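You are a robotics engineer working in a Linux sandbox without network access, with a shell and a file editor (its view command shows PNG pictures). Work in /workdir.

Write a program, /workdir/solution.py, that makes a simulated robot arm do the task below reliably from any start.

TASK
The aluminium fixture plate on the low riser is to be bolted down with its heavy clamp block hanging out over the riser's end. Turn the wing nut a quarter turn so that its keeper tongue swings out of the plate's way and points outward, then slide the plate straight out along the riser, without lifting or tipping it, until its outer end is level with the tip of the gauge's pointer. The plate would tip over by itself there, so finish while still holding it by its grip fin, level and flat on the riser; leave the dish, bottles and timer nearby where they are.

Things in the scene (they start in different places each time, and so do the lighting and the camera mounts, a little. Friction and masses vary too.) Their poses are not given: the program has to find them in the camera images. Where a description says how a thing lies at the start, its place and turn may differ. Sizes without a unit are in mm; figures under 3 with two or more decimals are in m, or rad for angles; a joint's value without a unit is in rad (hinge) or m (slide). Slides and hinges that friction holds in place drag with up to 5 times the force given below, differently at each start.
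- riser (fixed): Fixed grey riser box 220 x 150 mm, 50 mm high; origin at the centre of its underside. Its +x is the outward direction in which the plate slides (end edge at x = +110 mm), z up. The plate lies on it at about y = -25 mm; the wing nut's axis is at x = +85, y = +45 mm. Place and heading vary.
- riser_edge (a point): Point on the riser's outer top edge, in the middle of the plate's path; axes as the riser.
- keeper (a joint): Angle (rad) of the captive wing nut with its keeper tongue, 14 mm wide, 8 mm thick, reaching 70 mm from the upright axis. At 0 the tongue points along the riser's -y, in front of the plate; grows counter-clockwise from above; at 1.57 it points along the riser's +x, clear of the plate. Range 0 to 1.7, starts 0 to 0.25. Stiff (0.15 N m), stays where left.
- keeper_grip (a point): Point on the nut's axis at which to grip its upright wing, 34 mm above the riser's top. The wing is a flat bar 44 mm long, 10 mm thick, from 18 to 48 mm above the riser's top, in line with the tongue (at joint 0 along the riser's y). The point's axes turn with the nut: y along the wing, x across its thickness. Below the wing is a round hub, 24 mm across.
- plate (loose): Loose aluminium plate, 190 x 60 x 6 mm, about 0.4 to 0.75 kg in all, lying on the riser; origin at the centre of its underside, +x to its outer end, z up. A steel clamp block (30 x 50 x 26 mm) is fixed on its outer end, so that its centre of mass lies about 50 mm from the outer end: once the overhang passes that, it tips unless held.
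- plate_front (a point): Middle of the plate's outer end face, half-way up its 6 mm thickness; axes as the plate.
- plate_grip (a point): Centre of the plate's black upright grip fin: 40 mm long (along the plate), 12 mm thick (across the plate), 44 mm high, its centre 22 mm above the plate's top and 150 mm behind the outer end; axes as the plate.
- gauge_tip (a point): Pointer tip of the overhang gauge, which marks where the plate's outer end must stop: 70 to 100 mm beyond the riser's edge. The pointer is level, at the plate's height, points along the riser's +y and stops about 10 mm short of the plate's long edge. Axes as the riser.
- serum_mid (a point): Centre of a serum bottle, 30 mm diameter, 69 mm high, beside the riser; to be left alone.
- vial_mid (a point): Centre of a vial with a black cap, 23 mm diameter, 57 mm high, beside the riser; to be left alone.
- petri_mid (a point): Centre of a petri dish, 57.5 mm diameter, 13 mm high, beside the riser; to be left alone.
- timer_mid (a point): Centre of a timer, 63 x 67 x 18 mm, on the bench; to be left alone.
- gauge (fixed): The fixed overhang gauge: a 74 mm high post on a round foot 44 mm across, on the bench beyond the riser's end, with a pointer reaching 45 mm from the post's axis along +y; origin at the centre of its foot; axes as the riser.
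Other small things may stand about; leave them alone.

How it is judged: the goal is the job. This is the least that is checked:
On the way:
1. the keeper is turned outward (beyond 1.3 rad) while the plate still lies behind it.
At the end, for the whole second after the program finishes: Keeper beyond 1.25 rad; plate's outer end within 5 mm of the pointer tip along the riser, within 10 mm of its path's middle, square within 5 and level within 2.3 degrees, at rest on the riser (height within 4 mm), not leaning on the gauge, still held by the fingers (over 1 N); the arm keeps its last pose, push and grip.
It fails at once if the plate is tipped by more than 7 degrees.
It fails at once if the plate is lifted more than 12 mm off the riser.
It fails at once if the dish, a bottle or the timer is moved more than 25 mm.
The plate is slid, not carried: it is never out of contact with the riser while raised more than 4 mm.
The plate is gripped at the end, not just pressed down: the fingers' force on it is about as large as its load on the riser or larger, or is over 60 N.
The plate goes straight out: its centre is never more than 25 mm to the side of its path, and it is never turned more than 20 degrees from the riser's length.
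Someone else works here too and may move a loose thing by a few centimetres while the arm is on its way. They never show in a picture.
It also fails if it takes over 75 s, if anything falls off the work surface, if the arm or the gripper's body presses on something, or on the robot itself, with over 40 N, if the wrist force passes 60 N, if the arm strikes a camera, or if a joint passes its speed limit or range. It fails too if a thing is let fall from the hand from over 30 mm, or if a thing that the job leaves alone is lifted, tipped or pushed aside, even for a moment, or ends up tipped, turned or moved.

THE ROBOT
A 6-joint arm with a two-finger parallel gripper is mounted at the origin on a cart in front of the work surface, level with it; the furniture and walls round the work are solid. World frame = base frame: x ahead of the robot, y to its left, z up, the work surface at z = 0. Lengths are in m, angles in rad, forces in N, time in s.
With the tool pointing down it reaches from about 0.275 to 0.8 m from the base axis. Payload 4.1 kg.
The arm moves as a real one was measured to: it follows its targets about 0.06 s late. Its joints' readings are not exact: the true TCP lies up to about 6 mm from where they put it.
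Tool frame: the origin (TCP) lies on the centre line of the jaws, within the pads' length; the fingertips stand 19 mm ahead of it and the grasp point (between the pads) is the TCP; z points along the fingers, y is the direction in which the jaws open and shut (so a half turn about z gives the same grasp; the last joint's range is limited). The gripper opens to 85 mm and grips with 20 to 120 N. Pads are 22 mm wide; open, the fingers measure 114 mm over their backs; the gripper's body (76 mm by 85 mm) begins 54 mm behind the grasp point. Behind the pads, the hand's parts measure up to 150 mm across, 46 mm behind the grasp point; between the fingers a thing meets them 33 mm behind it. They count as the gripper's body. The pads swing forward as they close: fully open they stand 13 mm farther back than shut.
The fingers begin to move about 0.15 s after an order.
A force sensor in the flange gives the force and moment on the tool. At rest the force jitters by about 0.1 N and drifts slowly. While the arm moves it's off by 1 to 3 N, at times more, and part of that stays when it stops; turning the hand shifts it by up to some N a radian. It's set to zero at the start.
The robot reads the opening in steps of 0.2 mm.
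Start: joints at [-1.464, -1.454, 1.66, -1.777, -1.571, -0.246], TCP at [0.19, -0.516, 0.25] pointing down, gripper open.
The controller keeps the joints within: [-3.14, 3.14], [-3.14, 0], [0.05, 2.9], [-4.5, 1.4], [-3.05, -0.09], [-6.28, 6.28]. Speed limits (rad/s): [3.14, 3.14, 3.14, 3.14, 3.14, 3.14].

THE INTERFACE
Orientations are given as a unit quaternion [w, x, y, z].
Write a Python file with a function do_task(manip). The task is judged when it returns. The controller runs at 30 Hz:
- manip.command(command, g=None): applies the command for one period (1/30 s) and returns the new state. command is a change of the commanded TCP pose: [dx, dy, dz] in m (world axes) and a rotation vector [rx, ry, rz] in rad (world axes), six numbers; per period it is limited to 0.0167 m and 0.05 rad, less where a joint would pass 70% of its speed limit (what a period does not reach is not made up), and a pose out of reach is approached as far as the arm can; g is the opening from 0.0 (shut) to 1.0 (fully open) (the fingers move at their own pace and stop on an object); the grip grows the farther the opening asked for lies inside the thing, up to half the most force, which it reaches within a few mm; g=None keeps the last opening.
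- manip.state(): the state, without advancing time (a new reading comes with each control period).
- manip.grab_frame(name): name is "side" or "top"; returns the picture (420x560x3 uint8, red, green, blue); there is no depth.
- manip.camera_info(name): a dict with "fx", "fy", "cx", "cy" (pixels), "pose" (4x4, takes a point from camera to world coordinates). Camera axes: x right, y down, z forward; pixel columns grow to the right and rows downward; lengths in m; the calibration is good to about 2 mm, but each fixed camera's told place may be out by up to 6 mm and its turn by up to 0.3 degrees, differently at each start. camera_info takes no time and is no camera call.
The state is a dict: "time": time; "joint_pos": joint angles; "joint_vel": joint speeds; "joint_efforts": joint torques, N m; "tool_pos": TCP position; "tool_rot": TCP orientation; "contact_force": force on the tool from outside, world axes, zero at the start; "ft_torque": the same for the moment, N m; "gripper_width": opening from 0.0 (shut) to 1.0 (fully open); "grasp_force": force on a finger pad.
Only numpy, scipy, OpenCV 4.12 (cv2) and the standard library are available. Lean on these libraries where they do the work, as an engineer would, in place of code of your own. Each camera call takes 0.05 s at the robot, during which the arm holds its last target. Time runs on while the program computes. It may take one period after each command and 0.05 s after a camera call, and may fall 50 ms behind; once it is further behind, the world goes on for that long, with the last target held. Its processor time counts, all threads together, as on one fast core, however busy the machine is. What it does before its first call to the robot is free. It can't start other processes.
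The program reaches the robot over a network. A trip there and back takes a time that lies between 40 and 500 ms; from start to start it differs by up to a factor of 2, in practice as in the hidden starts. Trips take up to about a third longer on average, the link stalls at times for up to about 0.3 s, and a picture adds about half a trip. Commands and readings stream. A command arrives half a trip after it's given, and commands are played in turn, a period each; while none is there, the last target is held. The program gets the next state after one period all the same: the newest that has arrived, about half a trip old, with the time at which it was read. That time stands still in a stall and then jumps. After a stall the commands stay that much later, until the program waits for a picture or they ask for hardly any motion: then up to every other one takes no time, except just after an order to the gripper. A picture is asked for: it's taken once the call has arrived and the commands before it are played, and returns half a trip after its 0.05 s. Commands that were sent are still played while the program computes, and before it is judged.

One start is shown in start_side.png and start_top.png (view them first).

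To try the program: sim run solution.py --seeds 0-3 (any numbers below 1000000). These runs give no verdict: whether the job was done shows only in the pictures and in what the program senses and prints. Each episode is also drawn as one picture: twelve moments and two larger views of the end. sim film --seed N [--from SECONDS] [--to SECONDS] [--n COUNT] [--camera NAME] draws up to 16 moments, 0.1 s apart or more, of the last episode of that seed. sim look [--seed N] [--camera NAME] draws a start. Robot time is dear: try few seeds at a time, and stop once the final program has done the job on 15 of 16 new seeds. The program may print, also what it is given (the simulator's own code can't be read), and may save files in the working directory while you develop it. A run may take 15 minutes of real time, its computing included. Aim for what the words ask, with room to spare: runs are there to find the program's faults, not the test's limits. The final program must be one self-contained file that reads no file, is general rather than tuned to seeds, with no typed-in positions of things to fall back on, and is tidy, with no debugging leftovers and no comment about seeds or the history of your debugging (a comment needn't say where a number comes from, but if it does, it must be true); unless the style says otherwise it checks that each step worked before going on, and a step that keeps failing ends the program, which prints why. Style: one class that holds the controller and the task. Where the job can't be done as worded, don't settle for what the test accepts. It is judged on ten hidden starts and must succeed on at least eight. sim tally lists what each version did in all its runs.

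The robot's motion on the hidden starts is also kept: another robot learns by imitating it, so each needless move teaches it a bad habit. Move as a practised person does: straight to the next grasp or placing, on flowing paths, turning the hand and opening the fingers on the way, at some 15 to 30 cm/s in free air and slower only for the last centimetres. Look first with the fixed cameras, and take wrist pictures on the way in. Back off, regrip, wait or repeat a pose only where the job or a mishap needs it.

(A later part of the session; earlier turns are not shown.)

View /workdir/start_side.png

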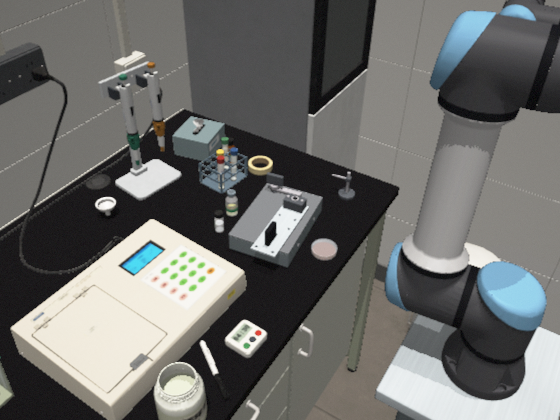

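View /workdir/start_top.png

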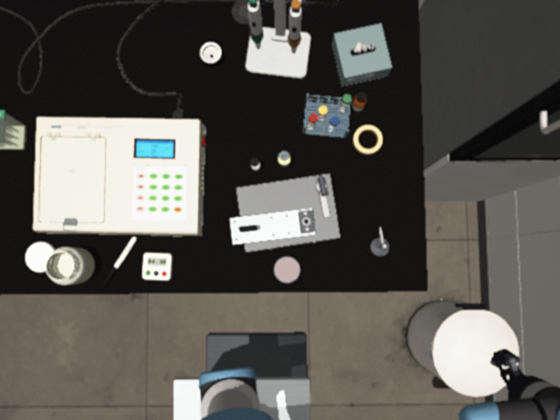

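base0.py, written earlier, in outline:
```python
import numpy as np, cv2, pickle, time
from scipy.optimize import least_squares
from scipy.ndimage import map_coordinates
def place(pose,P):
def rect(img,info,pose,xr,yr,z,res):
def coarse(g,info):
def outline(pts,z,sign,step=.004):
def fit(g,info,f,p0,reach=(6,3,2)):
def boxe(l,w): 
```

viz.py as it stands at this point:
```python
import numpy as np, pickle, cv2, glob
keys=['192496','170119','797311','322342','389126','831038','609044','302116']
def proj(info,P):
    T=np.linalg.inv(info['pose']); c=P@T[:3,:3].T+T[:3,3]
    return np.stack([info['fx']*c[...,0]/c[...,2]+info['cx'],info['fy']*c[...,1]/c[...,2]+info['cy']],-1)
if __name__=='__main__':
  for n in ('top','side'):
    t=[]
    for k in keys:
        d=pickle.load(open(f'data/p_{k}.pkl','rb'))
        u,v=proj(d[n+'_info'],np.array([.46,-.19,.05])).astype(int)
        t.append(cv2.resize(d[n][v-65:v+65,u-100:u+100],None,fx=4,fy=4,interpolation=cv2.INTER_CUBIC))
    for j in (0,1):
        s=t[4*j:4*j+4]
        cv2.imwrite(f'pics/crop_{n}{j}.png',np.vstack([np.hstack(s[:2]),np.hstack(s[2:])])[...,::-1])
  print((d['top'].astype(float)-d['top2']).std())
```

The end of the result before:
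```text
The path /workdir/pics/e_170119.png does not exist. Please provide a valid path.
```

```bash
cd /workdir; cat > v3.py <<'E'
from base0 import *
from viz import keys
np.set_printoptions(precision=4,suppress=True,linewidth=200)
def circ(cx,cy,z,r,sign,n=40):
    a=np.arange(n)*2*np.pi/n; N=np.stack([np.cos(a),np.sin(a),0*a],1); return N*r+[cx,cy,z],N*sign
d=pickle.load(open('data/e_192496.pkl','rb')); info=d['top_info']; C=[];T=[]
for f in d['F'][1:]:
    im=f['top'].astype(np.float32); b=400*(im[...,2]-im[...,0])/(im[...,2]+im[...,0]+60); tp=f['state']['tool_pos']
    p,r=fit(b,info,lambda p:circ(p[0],p[1],tp[2]+.34,p[2],1),[tp[0],tp[1],.039],(9,4,2))
    print(f['tag'],tp,p[:2]-tp[:2],p[2],r.std()); C.append(proj(info,np.array([p[0],p[1],tp[2]+.34]))); T.append(tp)
r=least_squares(lambda o:(proj(info,np.array(T)+o)-C).ravel(),[0,0,.34]); print(r.x,r.fun)
q=d['F'][0]['state']['joint_pos']; M=np.eye(4)
for th,dd,a,al in zip(q,[.1625,0,0,.1333,.0997,.0996],[0,-.425,-.3922,0,0,0],[np.pi/2,0,0,np.pi/2,-np.pi/2,0]):
    c,s,ca,sa=np.cos(th),np.sin(th),np.cos(al),np.sin(al); M=M@np.array([[c,-s*ca,s*sa,a*c],[s,c*ca,-c*sa,a*s],[0,sa,ca,dd],[0,0,0,1]])
print('flange',M[:3,3])
acc=0;acc2=0
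for k in keys:
    d=pickle.load(open(f'data/p_{k}.pkl','rb')); g=cv2.cvtColor(d['top'],cv2.COLOR_RGB2GRAY).astype(np.float32); info=d['top_info']; b=coarse(g,info)
    gl=255*(g/255)**2.2
    P,N=outline(boxe(.22,.15),.05,1); m=~((P[:,0]<-.109)&(P[:,1]>-.062)&(P[:,1]<.012)); P,N=P[m],N[m]
    p,r=fit(gl,info,lambda p:(place(p,P+N*np.array([p[3],p[4],0])),place((0,0,p[2]),N)),[*b[1:],0,0])
    P,N=outline(boxe(.19,.06),.056,1); m=(P[:,0]<.094)|(abs(P[:,1])>.026); P,N=P[m],N[m]
    pl,r=fit(gl,info,lambda p:(place(p,P+N*np.array([0,p[3],0])),place((0,0,p[2]),N)),[*place(p,[-.038,-.025,0])[:2],p[2],0],(6,6,3,2))
    def ring(q):
        a=circ(q[0],q[1],.083,.0045,-1,16); b=circ(q[0],q[1],.083,.009,1,16); return place(pl,np.vstack([a[0],b[0]])),place((0,0,pl[2]),np.vstack([a[1],b[1]]))
    q,_=fit(gl,info,ring,[.078,0],(1.5,1,1))
    print(k,p[3:]*1e3,pl[3]*1e3,'ring',q*1e3)
    acc=acc+rect(g,info,pl,(-.11,.11),(-.04,.04),.056,.0002)/8; acc2=acc2+rect(g,info,pl,(-.11,.11),(-.04,.04),.082,.0002)/8
cv2.imwrite('pics/r.png',np.vstack([acc[::-1],acc2[::-1]]))
E
python v3.py
```

View /workdir/pics/r.png

```text
hover [ 0.5621 -0.2085  0.1541] [-0.0048  0.0041] 0.03795373238439516 0.35391524473624675
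down [ 0.5621 -0.2085  0.094 ] [-0.0048  0.0037] 0.03810476946414875 0.2967414759385192
touch [ 0.562  -0.2086  0.0944] [-0.0048  0.0039] 0.03813234186340964 0.2758699437648875
turned [ 0.5621 -0.2085  0.144 ] [-0.0049  0.0041] 0.03805734907247839 0.3576474422953351
fin [ 0.5089 -0.0277  0.15  ] [-0.0012 -0.0041] 0.03747229133968694 0.5610455695392141
end [ 0.4962 -0.1621  0.13  ] [-0.0023  0.0022] 0.0372407487826222 0.397794850428458
[ 0.0008 -0.0022  0.2965] [-0.079   0.0029 -0.0771 -0.1588  0.0328 -0.1534 -0.0382 -0.0841  0.0398  0.7216  0.1209 -0.355 ]
flange [-0.1893  0.5161  0.4046]
192496 [-0.531  -0.3725] 1.013882348972779 ring [77.9565 -0.0919]
170119 [-0.7831 -0.4792] 0.43197220285659954 ring [77.1376 -0.1021]
797311 [-0.3753 -0.2483] 0.551449116994316 ring [77.555  -0.1412]
322342 [-0.1636 -0.179 ] 0.8847337619724351 ring [77.6352  0.1032]
389126 [-1.0068 -0.7189] 0.7439812650834612 ring [77.2639 -0.7305]
831038 [-0.9092 -0.4651] 0.5698920134975608 ring [76.5683 -0.2723]
609044 [-0.2694 -0.1129] 0.6875974358192877 ring [77.5103 -0.4265]
302116 [-0.5016 -0.3351] 0.8374396581054703 ring [77.4292 -0.3805]
[ WARN:0@1.585] global loadsave.cpp:1063 imwrite_ Unsupported depth image for selected encoder is fallbacked to CV_8U.
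```

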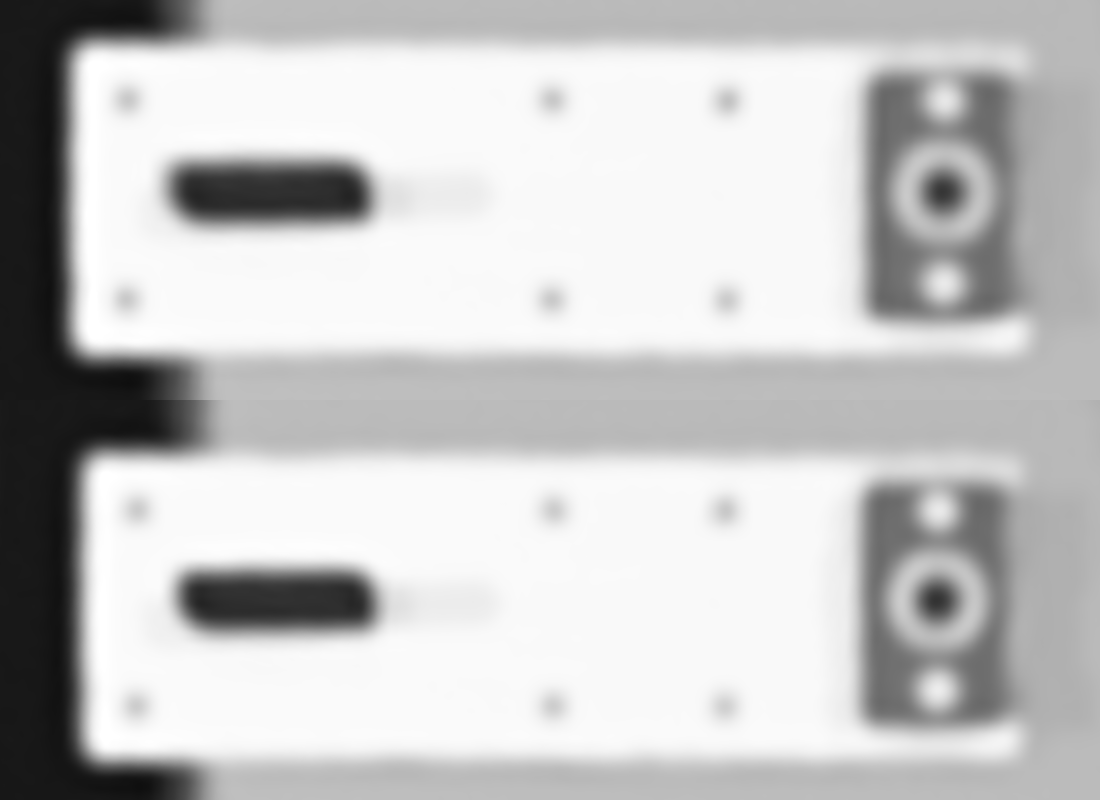

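```bash
cd /workdir; cat > solution.py <<'E'
"""Turn the keeper outward, then slide the fixture plate out to the gauge's pointer and hold it.

Everything is located by fitting known outlines to the top camera's picture. That camera also
sees the round blue cap of the wrist, which lies on the tool's axis, and so tells how far its
own coordinates are from the arm's. The force sensor takes up the rest during contact.

A pose is (x, y, yaw). An outline has one row per edge point: its position, then its normal,
which points from the bright side to the dark side. Lengths are in m and angles in rad.
"""
import cv2
import numpy as np
from scipy.interpolate import BPoly
from scipy.ndimage import map_coordinates
from scipy.optimize import least_squares
from scipy.spatial.transform import Rotation

# Scene: heights above the bench, and places in the riser's frame.
RISER_TOP = 0.050
PLATE_TOP = 0.056
BLOCK_TOP = 0.082
TONGUE_TOP = 0.062
WING_TOP = 0.098
FIN_TOP = 0.100
POINTER_Z = 0.053
NUT_AXIS = (0.085, 0.045)
PATH_Y = -0.025
KEEPER_OUT = np.pi / 2
KEEPER_CLEAR = 1.40

# Places along the plate, from its centre.
PLATE_FRONT = 0.095
BLOCK_X = 0.077
FIN_X = -0.055

# Robot.
RATE = 30
MAX_TURN_RATE = 1.35
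FULL_OPENING = 0.085
CAP_HEIGHT = 0.298          # wrist cap above the TCP
CAP_RADIUS = 0.0395

# Handling.
WING_GRIP_Z = 0.094         # the fingertips stay above the hub
FIN_GRIP_Z = 0.084          # the fingertips stay above the plate
WING_THICKNESS = 0.010
FIN_THICKNESS = 0.012
APPROACH_OPENING = 0.062
FREE_SPEED = 0.30           # peak speeds
SLIDE_SPEED = 0.10
CONTACT_STIFFNESS = 30e3    # N/m; guessing high keeps the yielding stable
HOLD_DOWN = 10.0            # N; balances the overhanging clamp block
BUMP_FORCE = 15.0
JAM_FORCE = 48.0
TRIES = 3


class TaskFailed(Exception):
    """A step could not be completed."""


class PlateSlider:
    """The controller and the task."""

    def __init__(self, manip):
        self.manip = manip
        self.camera = manip.camera_info("top")
        self.world_to_camera = np.linalg.inv(self.camera["pose"])
        self.state = manip.state()
        jaws = Rotation.from_quat(self.state["tool_rot"], scalar_first=True).apply([0, 1, 0])

        # What has been commanded; the yaw is the heading of the line the jaws move along.
        self.pos = np.array(self.state["tool_pos"], float)
        self.yaw = np.arctan2(jaws[1], jaws[0])
        self.opening = FULL_OPENING

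        self.force_zero = np.zeros(3)
        self.arm_offset = np.zeros(3)   # arm coordinates minus camera coordinates
        self.picture = self.grey = None
        self.riser = None               # pose in camera coordinates
        self.plate = None               # pose in the riser's frame
        self.keeper_angle = None
        self.pointer_x = None

    # ------------------------------------------------------------------ geometry

    @staticmethod
    def place(pose, points):
        """Take 3D points out of the frame of a pose."""
        c, s = np.cos(pose[2]), np.sin(pose[2])
        turn = np.array([[c, s, 0], [-s, c, 0], [0, 0, 1]])
        return np.asarray(points) @ turn + [pose[0], pose[1], 0]

    def project(self, points):
        p = points @ self.world_to_camera[:3, :3].T + self.world_to_camera[:3, 3]
        cam = self.camera
        return p[..., :2] / p[..., 2:] * [cam["fx"], cam["fy"]] + [cam["cx"], cam["cy"]]

    def to_arm(self, point):
        """Arm coordinates of a point given in the riser's frame."""
        return self.place(self.riser, point) + self.arm_offset

    def nearest_yaw(self, angle):
        """The nearer of the two hand yaws that put the jaws at this angle to the riser."""
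        return self.yaw + (self.riser[2] + angle - self.yaw + np.pi / 2) % np.pi - np.pi / 2

    # ------------------------------------------------------------------ outlines

    @staticmethod
    def line(start, end, z):
        """A straight edge with its bright side on the left."""
        start, along = np.array(start), np.subtract(end, start)
        length = np.linalg.norm(along)
        count = max(2, round(length / 0.004))
        xy = start + np.outer((np.arange(count) + 0.5) / count, along)
        return np.c_[xy, np.tile([z, along[1] / length, -along[0] / length, 0], (count, 1))]

    @classmethod
    def box(cls, x, length, width, z, bright):
        corners = np.array([[-1, -1], [1, -1], [1, 1], [-1, 1]]) * [length / 2, width / 2] + [x, 0]
        corners = corners if bright else corners[::-1]
        return np.vstack([cls.line(corners[i - 1], corners[i], z) for i in range(4)])

    @staticmethod
    def disc(x, y, radius, z, bright, count):
        angles = np.arange(count) * 2 * np.pi / count
        outward = np.c_[np.cos(angles), np.sin(angles), np.zeros(count)]
        return np.c_[outward * radius + [x, y, z], outward if bright else -outward]

    def riser_outline(self):
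        edges = self.box(0, 0.220, 0.150, RISER_TOP, True)
        under_plate = (edges[:, 3] < -0.5) & (abs(edges[:, 1] - PATH_Y) < 0.038)
        return edges[~under_plate]

    def plate_outline(self):
        edges = self.box(0, 2 * PLATE_FRONT, 0.060, PLATE_TOP, True)
        parts = [edges[edges[:, 3] < 0.5],      # the block hides the outer end
                 self.box(FIN_X, 0.040, FIN_THICKNESS, FIN_TOP, False),
                 self.disc(BLOCK_X, 0, 0.009, BLOCK_TOP, True, 16),
                 self.disc(BLOCK_X, 0, 0.0045, BLOCK_TOP, False, 16)]
        for side in (-1, 1):
            parts.append(self.disc(BLOCK_X, side * 0.018, 0.004, BLOCK_TOP, True, 8))
            parts += [self.disc(x, side * 0.020, 0.002, PLATE_TOP, False, 4)
                      for x in (-0.085, 0.0, 0.035)]
        return np.vstack(parts)

    def keeper_outline(self):
        return np.vstack([self.line((-0.007, -0.026), (-0.007, -0.070), TONGUE_TOP),
                          self.line((0.007, -0.070), (0.007, -0.026), TONGUE_TOP),
                          self.line((0.005, 0.022), (0.005, -0.022), WING_TOP),
                          self.line((-0.005, -0.022), (-0.005, 0.022), WING_TOP)])

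    def gauge_outline(self):
        return np.vstack([self.line((0.003, 0.012), (0.003, 0.040), POINTER_Z),
                          self.line((-0.003, 0.040), (-0.003, 0.012), POINTER_Z),
                          self.disc(0, 0, 0.004, 0.074, True, 8),
                          self.disc(0, 0, 0.022, 0.005, True, 16)])

    # ------------------------------------------------------------------ seeing

    def take_picture(self):
        self.picture = self.manip.grab_frame("top").astype(np.float32)
        self.grey = cv2.cvtColor(self.picture, cv2.COLOR_RGB2GRAY)
        self.state = self.manip.state()

    def draw(self, outline, frame, pose):
        """Pixel positions and unit normals of an outline at a pose within a frame."""
        points = self.project(self.place(frame, self.place(pose, outline[:, :3])))
        ahead = outline[:, :3] + 0.001 * outline[:, 3:]
        normals = self.project(self.place(frame, self.place(pose, ahead))) - points
        return points, normals / np.linalg.norm(normals, axis=1, keepdims=True)

    def search(self, image, outline, frame, guess, span):
        """The pose, on a grid of guess +- span, at which most of an outline lies on edges."""
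        slope = np.dstack([cv2.Sobel(image, cv2.CV_32F, *d, scale=-1 / 8) for d in ((1, 0), (0, 1))])
        slope /= np.linalg.norm(slope, axis=2, keepdims=True) + 8
        xs, ys, yaws = (g + np.linspace(-s, s, 2 * round(s / step) + 1)
                        for g, s, step in zip(guess, span, (0.002, 0.002, 0.025)))
        spots = np.stack(np.meshgrid(xs, ys, outline[:, 2].mean()), -1).reshape(-1, 3)
        shifts = self.project(self.place(frame, spots))
        shifts -= shifts.mean(0)
        scores = []
        for yaw in yaws:
            points, normals = self.draw(outline, frame, (guess[0], guess[1], yaw))
            found = cv2.remap(slope, np.float32(shifts[:, None] + points), None, cv2.INTER_LINEAR)
            scores.append(found.reshape(len(spots), -1) @ normals.ravel())
        turn, spot = np.unravel_index(np.argmax(scores), np.shape(scores))
        return np.array([*spots[spot, :2], yaws[turn]])

    def locate(self, image, outline, frame, guess, span):
        """Fit an outline; return its pose and the share of it that lies on edges in the image.

        The parts of the pose whose span is zero stay as guessed.
        """
        pose = self.search(image, outline, frame, guess, span)
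        free = np.eye(3)[np.array(span) > 0]
        linear = 255 * (np.maximum(image, 0) / 255) ** 1.6      # or bright things look too large
        for reach in (2.0, 1.5, 1.5):
            points, normals = self.draw(outline, frame, pose)
            steps = np.arange(-reach - 0.5, reach + 0.6, 0.25)
            across = points[:, None] + steps[:, None] * normals[:, None]
            profile = map_coordinates(linear, [across[..., 1], across[..., 0]], order=1)
            fall = profile[:, :-4] - profile[:, 4:]
            seen = fall.max(1) > 5
            if seen.sum() < 6:
                return pose, 0.0
            weight = np.maximum(fall - 0.5 * fall.max(1, keepdims=True), 0)[seen]
            normals = normals[seen]
            edges = points[seen] + (weight @ steps[2:-2] / weight.sum(1))[:, None] * normals

            def misfit(change):
                drawn, _ = self.draw(outline[seen], frame, pose + change @ free)
                return ((drawn - edges) * normals).sum(1)

            fit = least_squares(misfit, np.zeros(len(free)), loss="cauchy", f_scale=0.4,
                                x_scale="jac")
            pose = pose + fit.x @ free
        return pose, np.sum(abs(fit.fun) < 0.7) / len(outline)

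    def spot_riser(self):
        """Rough pose of the riser: match a sketch of it, plate on top, over the whole bench."""
        cell, half = 0.004, 40
        xs, ys = np.meshgrid(np.arange(0.15, 0.95, cell), np.arange(-0.60, 0.50, cell))
        pixels = self.project(np.dstack([xs, ys, np.full_like(xs, RISER_TOP)]))
        plan = cv2.remap(np.sqrt(self.grey), np.float32(pixels), None, cv2.INTER_LINEAR)
        sketch = np.full((2 * half + 1, 2 * half + 1), 4, np.float32)
        x, y = (np.indices(sketch.shape)[::-1] - half) * cell
        for cx, cy, length, width, shade in ((0, 0, 0.220, 0.150, 13),
                                             (-0.040, PATH_Y, 0.190, 0.060, 16),
                                             (-0.040 + FIN_X, PATH_Y, 0.040, 0.012, 5),
                                             (-0.040 + BLOCK_X, PATH_Y, 0.030, 0.050, 10)):
            sketch[(abs(x - cx) < length / 2) & (abs(y - cy) < width / 2)] = shade
        matches = []
        for degrees in range(-180, 180, 6):
            turn = cv2.getRotationMatrix2D((half, half), -degrees, 1)
            turned = cv2.warpAffine(sketch, turn, sketch.shape, borderValue=4)
            _, score, _, (col, row) = cv2.minMaxLoc(
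                cv2.matchTemplate(plan, turned, cv2.TM_CCOEFF_NORMED))
            centre = row + half, col + half
            matches.append((score, xs[centre], ys[centre], np.radians(degrees)))
        return max(matches)[1:]

    def see_riser(self):
        self.riser, share = self.locate(self.grey, self.riser_outline(), (0, 0, 0),
                                        self.spot_riser(), (0.012, 0.012, 0.1))
        return share > 0.7

    def see_gauge(self):
        pose, share = self.locate(self.grey, self.gauge_outline(), self.riser,
                                  (0.195, PATH_Y - 0.085, 0), (0.024, 0.006, 0))
        self.pointer_x = pose[0]
        return share > 0.5

    def see_keeper(self):
        pose, share = self.locate(self.grey, self.keeper_outline(), self.riser,
                                  (*NUT_AXIS, 0.85), (0, 0, 0.9))
        self.keeper_angle = pose[2]
        return share > 0.3

    def see_plate(self, guess, span=(0.044, 0.044, 0.2)):
        pose, share = self.locate(self.grey, self.plate_outline(), self.riser, guess, span)
        if share > 0.25:
            self.plate = pose
        return share > 0.25

    def see_wrist(self):
        red, _, blue = cv2.split(self.picture)
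        blueness = 400 * (blue - red) / (blue + red + 60)
        cap = self.disc(0, 0, CAP_RADIUS, self.pos[2] + CAP_HEIGHT, True, 60)
        pose, share = self.locate(blueness, cap, (0, 0, 0), (*self.pos[:2], 0), (0.024, 0.024, 0))
        if share > 0.5:
            self.arm_offset[:2] = self.pos[:2] - pose[:2]
        return share > 0.5

    def look_for(self, **sightings):
        """Take a picture and run the sightings on it; take another if one of them fails."""
        for _ in range(TRIES):
            self.take_picture()
            missing = next((name for name, see in sightings.items() if not see()), None)
            if missing is None:
                return
        raise TaskFailed(f"cannot make out the {missing} in the top camera")

    # ------------------------------------------------------------------ moving

    @property
    def force(self):
        return self.state["contact_force"] - self.force_zero

    def tare(self):
        self.force_zero = np.array(self.state["contact_force"], float)

    def command(self, pos, yaw, opening):
        self.state = self.manip.command([*(pos - self.pos), 0, 0, yaw - self.yaw],
                                        opening / FULL_OPENING)
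        self.pos, self.yaw, self.opening = np.array(pos), yaw, opening

    @staticmethod
    def ease(duration):
        """Progress from 0 to 1, one value a period; its peak rate is 1.5 / duration."""
        u = np.linspace(0, 1, int(np.ceil(duration * RATE)) + 1)[1:]
        return u * u * (3 - 2 * u)

    def wait(self, duration):
        for _ in range(round(duration * RATE)):
            self.command(self.pos, self.yaw, self.opening)

    def travel(self, via, goal, yaw, opening):
        """Follow a Bezier curve through free air, done with turning before the last part.

        Returns False, having backed off upward, if the fingers come down on something.
        """
        curve = BPoly(np.array([self.pos, *via, goal])[:, None], [0, 1])(np.linspace(0, 1, 200))
        along = np.r_[0, np.cumsum(np.linalg.norm(np.diff(curve, axis=0), axis=1))]
        start_yaw, turn = self.yaw, yaw - self.yaw
        duration = max(1.5 * along[-1] / FREE_SPEED, 1.5 * abs(turn) / 0.85 / MAX_TURN_RATE,
                       3.0 * np.sqrt(along[-1]))
        self.tare()
        for u in self.ease(duration):
            pos = np.array([np.interp(u * along[-1], along, axis) for axis in curve.T])
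            self.command(pos, start_yaw + turn * min(1, u / 0.85), opening)
            if self.force[2] > BUMP_FORCE:
                self.shift(self.pos + [0, 0, 0.05], self.yaw, opening, 0.4)
                return False
        return True

    def shift(self, goal, yaw, opening, duration):
        """A short straight move."""
        start, start_yaw, start_opening = self.pos, self.yaw, self.opening
        duration = max(duration, 1.5 * abs(yaw - start_yaw) / MAX_TURN_RATE,
                       1.5 * np.linalg.norm(goal - start) / FREE_SPEED)
        for u in self.ease(duration):
            self.command(start + u * (goal - start), start_yaw + u * (yaw - start_yaw),
                         start_opening + u * (opening - start_opening))

    def yielded(self, push=(0, 0, 0)):
        """The target, moved toward where the force on the tool would equal the push.

        Position and force come from the same reading, so the link's delay does no harm.
        """
        if np.linalg.norm(self.force) > JAM_FORCE:
            raise TaskFailed("the hand has jammed against something")
        relaxed = self.state["tool_pos"] + (self.force - push) / CONTACT_STIFFNESS
        return self.pos + 0.5 * (relaxed - self.pos)

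    def close_on(self, goal, yaw, thickness):
        """Centre the fingers on an upright bar and shut them; tell whether they hold it."""
        self.shift(goal, yaw, thickness + 0.010, 0.5)
        self.tare()
        for opening in np.linspace(self.opening, 0, 20):
            self.command(self.yielded(), self.yaw, opening)
        for _ in range(RATE):
            if self.state["grasp_force"] > 45:
                break
            self.command(self.yielded(), self.yaw, 0)
        return self.holds(thickness)

    def holds(self, thickness):
        width = self.state["gripper_width"] * FULL_OPENING
        return self.state["grasp_force"] > 20 and abs(width - thickness) < 0.005

    def release(self):
        self.command(self.pos, self.yaw, APPROACH_OPENING)
        self.wait(0.1)

    def reach(self, goal, yaw):
        """Arc over whatever stands on the riser and come straight down on the goal."""
        above_goal = goal + [0, 0, 0.09]
        if self.pos[2] > above_goal[2]:
            via = [(self.pos + above_goal) / 2, above_goal + [0, 0, 0.03], above_goal]
        else:
            via = [[*self.pos[:2], above_goal[2]], above_goal]
        arrived = self.travel(via, goal, yaw, APPROACH_OPENING)
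        self.wait(0.07)
        return arrived

    # ------------------------------------------------------------------ the task

    def wing_grasp(self):
        return self.to_arm([*NUT_AXIS, WING_GRIP_Z]), self.nearest_yaw(self.keeper_angle)

    def fin_grasp(self):
        return (self.to_arm(self.place(self.plate, [FIN_X, 0, FIN_GRIP_Z])),
                self.nearest_yaw(self.plate[2] + np.pi / 2))

    def survey(self):
        self.look_for(riser=self.see_riser, gauge=self.see_gauge, keeper=self.see_keeper,
                      plate=lambda: self.see_plate((-0.040, PATH_Y, 0)))

    def grip_wing(self):
        for _ in range(TRIES):
            arrived = self.reach(*self.wing_grasp())
            self.look_for(wrist=self.see_wrist)
            if arrived and self.close_on(*self.wing_grasp(), WING_THICKNESS):
                return
            self.release()
            self.wait(0.3)
        raise TaskFailed("cannot get hold of the wing nut")

    def turn_keeper(self):
        """Turn the nut, letting it pull the hand on to its axis, and let go."""
        start_yaw, turn = self.yaw, KEEPER_OUT - self.keeper_angle
        for u in self.ease(1.5 * abs(turn) / MAX_TURN_RATE):
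            self.command(self.yielded(), start_yaw + u * turn, 0)
        self.release()

    def reach_fin(self):
        """Put the open fingers round the fin, wherever the plate now lies; check the keeper."""
        self.take_picture()
        self.see_plate(self.plate)
        for _ in range(TRIES):
            arrived = self.reach(*self.fin_grasp())
            self.look_for(plate=lambda: self.see_plate(self.plate), keeper=self.see_keeper)
            if arrived:
                return
        raise TaskFailed("the fingers keep landing on something at the plate's fin")

    def clear_keeper(self):
        for _ in range(TRIES):
            self.grip_wing()
            self.turn_keeper()
            self.reach_fin()
            if self.keeper_angle > KEEPER_CLEAR:
                return
        raise TaskFailed(f"the keeper will not turn beyond {self.keeper_angle:.2f} rad")

    def grip_fin(self):
        for _ in range(TRIES):
            if self.close_on(*self.fin_grasp(), FIN_THICKNESS):
                return
            self.release()
            self.wait(0.3)
            self.reach_fin()
        raise TaskFailed("cannot get hold of the plate's fin")

    def push_plate(self, goal):
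        """Slide the held plate to a pose on the riser, pressing its fin lightly down."""
        fin = [FIN_X, 0, 0]
        way = (self.to_arm(self.place(goal, fin)) - self.to_arm(self.place(self.plate, fin)))[:2]
        start, start_yaw, turn = self.pos[:2], self.yaw, goal[2] - self.plate[2]
        duration = max(0.5, 1.5 * np.linalg.norm(way) / SLIDE_SPEED, 5 * abs(turn))
        for u in np.r_[self.ease(duration), np.ones(3)]:
            height = self.yielded(push=(0, 0, HOLD_DOWN))[2]
            self.command(np.r_[start + u * way, height], start_yaw + u * turn, 0)

    def slide_plate(self):
        goal = np.array([self.pointer_x - PLATE_FRONT, PATH_Y, 0])
        for _ in range(TRIES + 1):
            self.push_plate(goal)
            self.look_for(plate=lambda: self.see_plate(goal, (0.020, 0.012, 0.1)))
            if not self.holds(FIN_THICKNESS):
                raise TaskFailed("the fin has slipped out of the fingers")
            along, aside, _ = self.place(self.plate, [PLATE_FRONT, 0, 0]) - [self.pointer_x, PATH_Y, 0]
            if abs(along) < 0.002 and abs(aside) < 0.005 and abs(self.plate[2]) < 0.04:
                print(f"done: the plate's end is {along * 1000:+.1f} mm from the pointer's tip")
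                return
        raise TaskFailed(f"the plate's end stays {along * 1000:+.1f} mm from the pointer's tip "
                         f"and {aside * 1000:+.1f} mm from its path")

    def run(self):
        try:
            self.survey()
            self.clear_keeper()
            self.grip_fin()
            self.slide_plate()
        except TaskFailed as reason:
            print(f"stopped: {reason}")


def do_task(manip):
    PlateSlider(manip).run()
E
cat > off.py <<'E'
import pickle,time,numpy as np,cv2
from viz import keys
from solution import *
np.set_printoptions(precision=4,suppress=True,linewidth=200)
class M:
    def __init__(s,d): s.d=d; s.img=d.get('top'); s.st=d.get('state')
    def camera_info(s,n): return s.d[n+'_info']
    def state(s): return s.st
    def grab_frame(s,n): return s.img
class P(PlateSlider):
    def locate(s,*a):
        t=time.time(); r=super().locate(*a); print('   ',r[0],round(r[1],2),round(time.time()-t,3),end=''); return r
if __name__=='__main__':
  for k in keys:
    d=pickle.load(open(f'data/p_{k}.pkl','rb')); P(M(d)).survey(); print()
  d=pickle.load(open('data/e_192496.pkl','rb')); m=M(d); m.st=d['F'][0]['state']; m.img=d['F'][0]['top']; p=P(m); p.survey(); print()
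  for f in d['F'][1:]:
    m.img=f['top']; p.pos=f['state']['tool_pos']; p.take_picture(); print(f['tag'],end=''); p.see_wrist(); p.see_plate(p.plate); p.see_keeper(); print(p.arm_offset)
E
python off.py
```

```text
    [ 0.5253 -0.1196 -1.6653] 0.99 0.023    [ 0.2085 -0.11    0.    ] 0.89 0.013    [0.085  0.045  0.2061] 0.59 0.017    [-0.0307 -0.0246  0.0086] 0.85 0.152
    [ 0.5816 -0.1119 -1.1963] 1.0 0.02    [ 0.1808 -0.1097  0.    ] 0.92 0.016    [0.085  0.045  0.0618] 0.64 0.015    [-0.0393 -0.0229  0.0084] 0.93 0.161
    [ 0.5448 -0.0726 -1.626 ] 0.98 0.02    [ 0.2001 -0.1104  0.    ] 1.0 0.011    [0.085  0.045  0.1419] 0.82 0.014    [-0.0339 -0.027  -0.0134] 0.92 0.161
    [ 0.5062 -0.1263 -1.3771] 1.0 0.019    [ 0.184  -0.1102  0.    ] 0.87 0.012    [0.085  0.045  0.0377] 0.52 0.017    [-0.0397 -0.0251  0.0183] 0.96 0.159
    [ 0.5434 -0.1364 -1.6332] 1.0 0.02    [ 0.1958 -0.1098  0.    ] 0.92 0.012    [0.085  0.045  0.1428] 0.7 0.015    [-0.0403 -0.0229  0.0328] 0.9 0.152
    [ 0.5556 -0.0829 -1.5305] 1.0 0.019    [ 0.2096 -0.1092  0.    ] 0.89 0.012    [0.085  0.045  0.0093] 0.82 0.014    [-0.04   -0.0254 -0.0314] 0.89 0.14
    [ 0.5284 -0.0684 -1.4792] 1.0 0.018    [ 0.1841 -0.1102  0.    ] 1.0 0.011    [0.085  0.045  0.2593] 0.73 0.013    [-0.0359 -0.024   0.018 ] 0.89 0.151
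    [ 0.5913 -0.0666 -1.5546] 0.99 0.018    [ 0.1943 -0.1098  0.    ] 1.0 0.012    [0.085  0.045  0.0731] 0.75 0.015    [-0.0314 -0.0282  0.0275] 0.85 0.153
    [ 0.5253 -0.1196 -1.6653] 0.99 0.02    [ 0.2085 -0.11    0.    ] 0.89 0.014    [0.085  0.045  0.2061] 0.59 0.015    [-0.0307 -0.0246  0.0086] 0.85 0.144
hover    [ 0.5623 -0.2104  0.    ] 0.88 0.016    [-0.0312 -0.0243  0.0134] 0.56 0.145    [0.085  0.045  0.9244] 0.39 0.017[-0.0002  0.0019  0.    ]
down    [ 0.5622 -0.2104  0.    ] 0.92 0.013    [-0.031  -0.0243  0.0132] 0.56 0.137    [0.085  0.045  1.7271] 0.41 0.016[-0.0001  0.0019  0.    ]
touch    [ 0.5621 -0.2104  0.    ] 0.92 0.013    [-0.031  -0.0243  0.0136] 0.55 0.134    [0.085  0.045  1.7245] 0.39 0.015[-0.0001  0.0018  0.    ]
turned    [ 0.5624 -0.2104  0.    ] 0.92 0.017    [-0.0311 -0.0243  0.014 ] 0.56 0.153    [0.085  0.045  0.8861] 0.36 0.015[-0.0003  0.0019  0.    ]
fin    [ 0.5115 -0.0305  0.    ] 0.75 0.026    [-0.0304 -0.0246  0.0079] 0.55 0.144    [0.085 0.045 0.206] 0.61 0.016[-0.0025  0.0028  0.    ]
end    [ 0.4951 -0.1635  0.    ] 0.6 0.028    [-0.0312 -0.0243  0.0128] 0.59 0.148    [0.085  0.045  0.7096] 0.3 0.018[0.0011 0.0014 0.    ]
```

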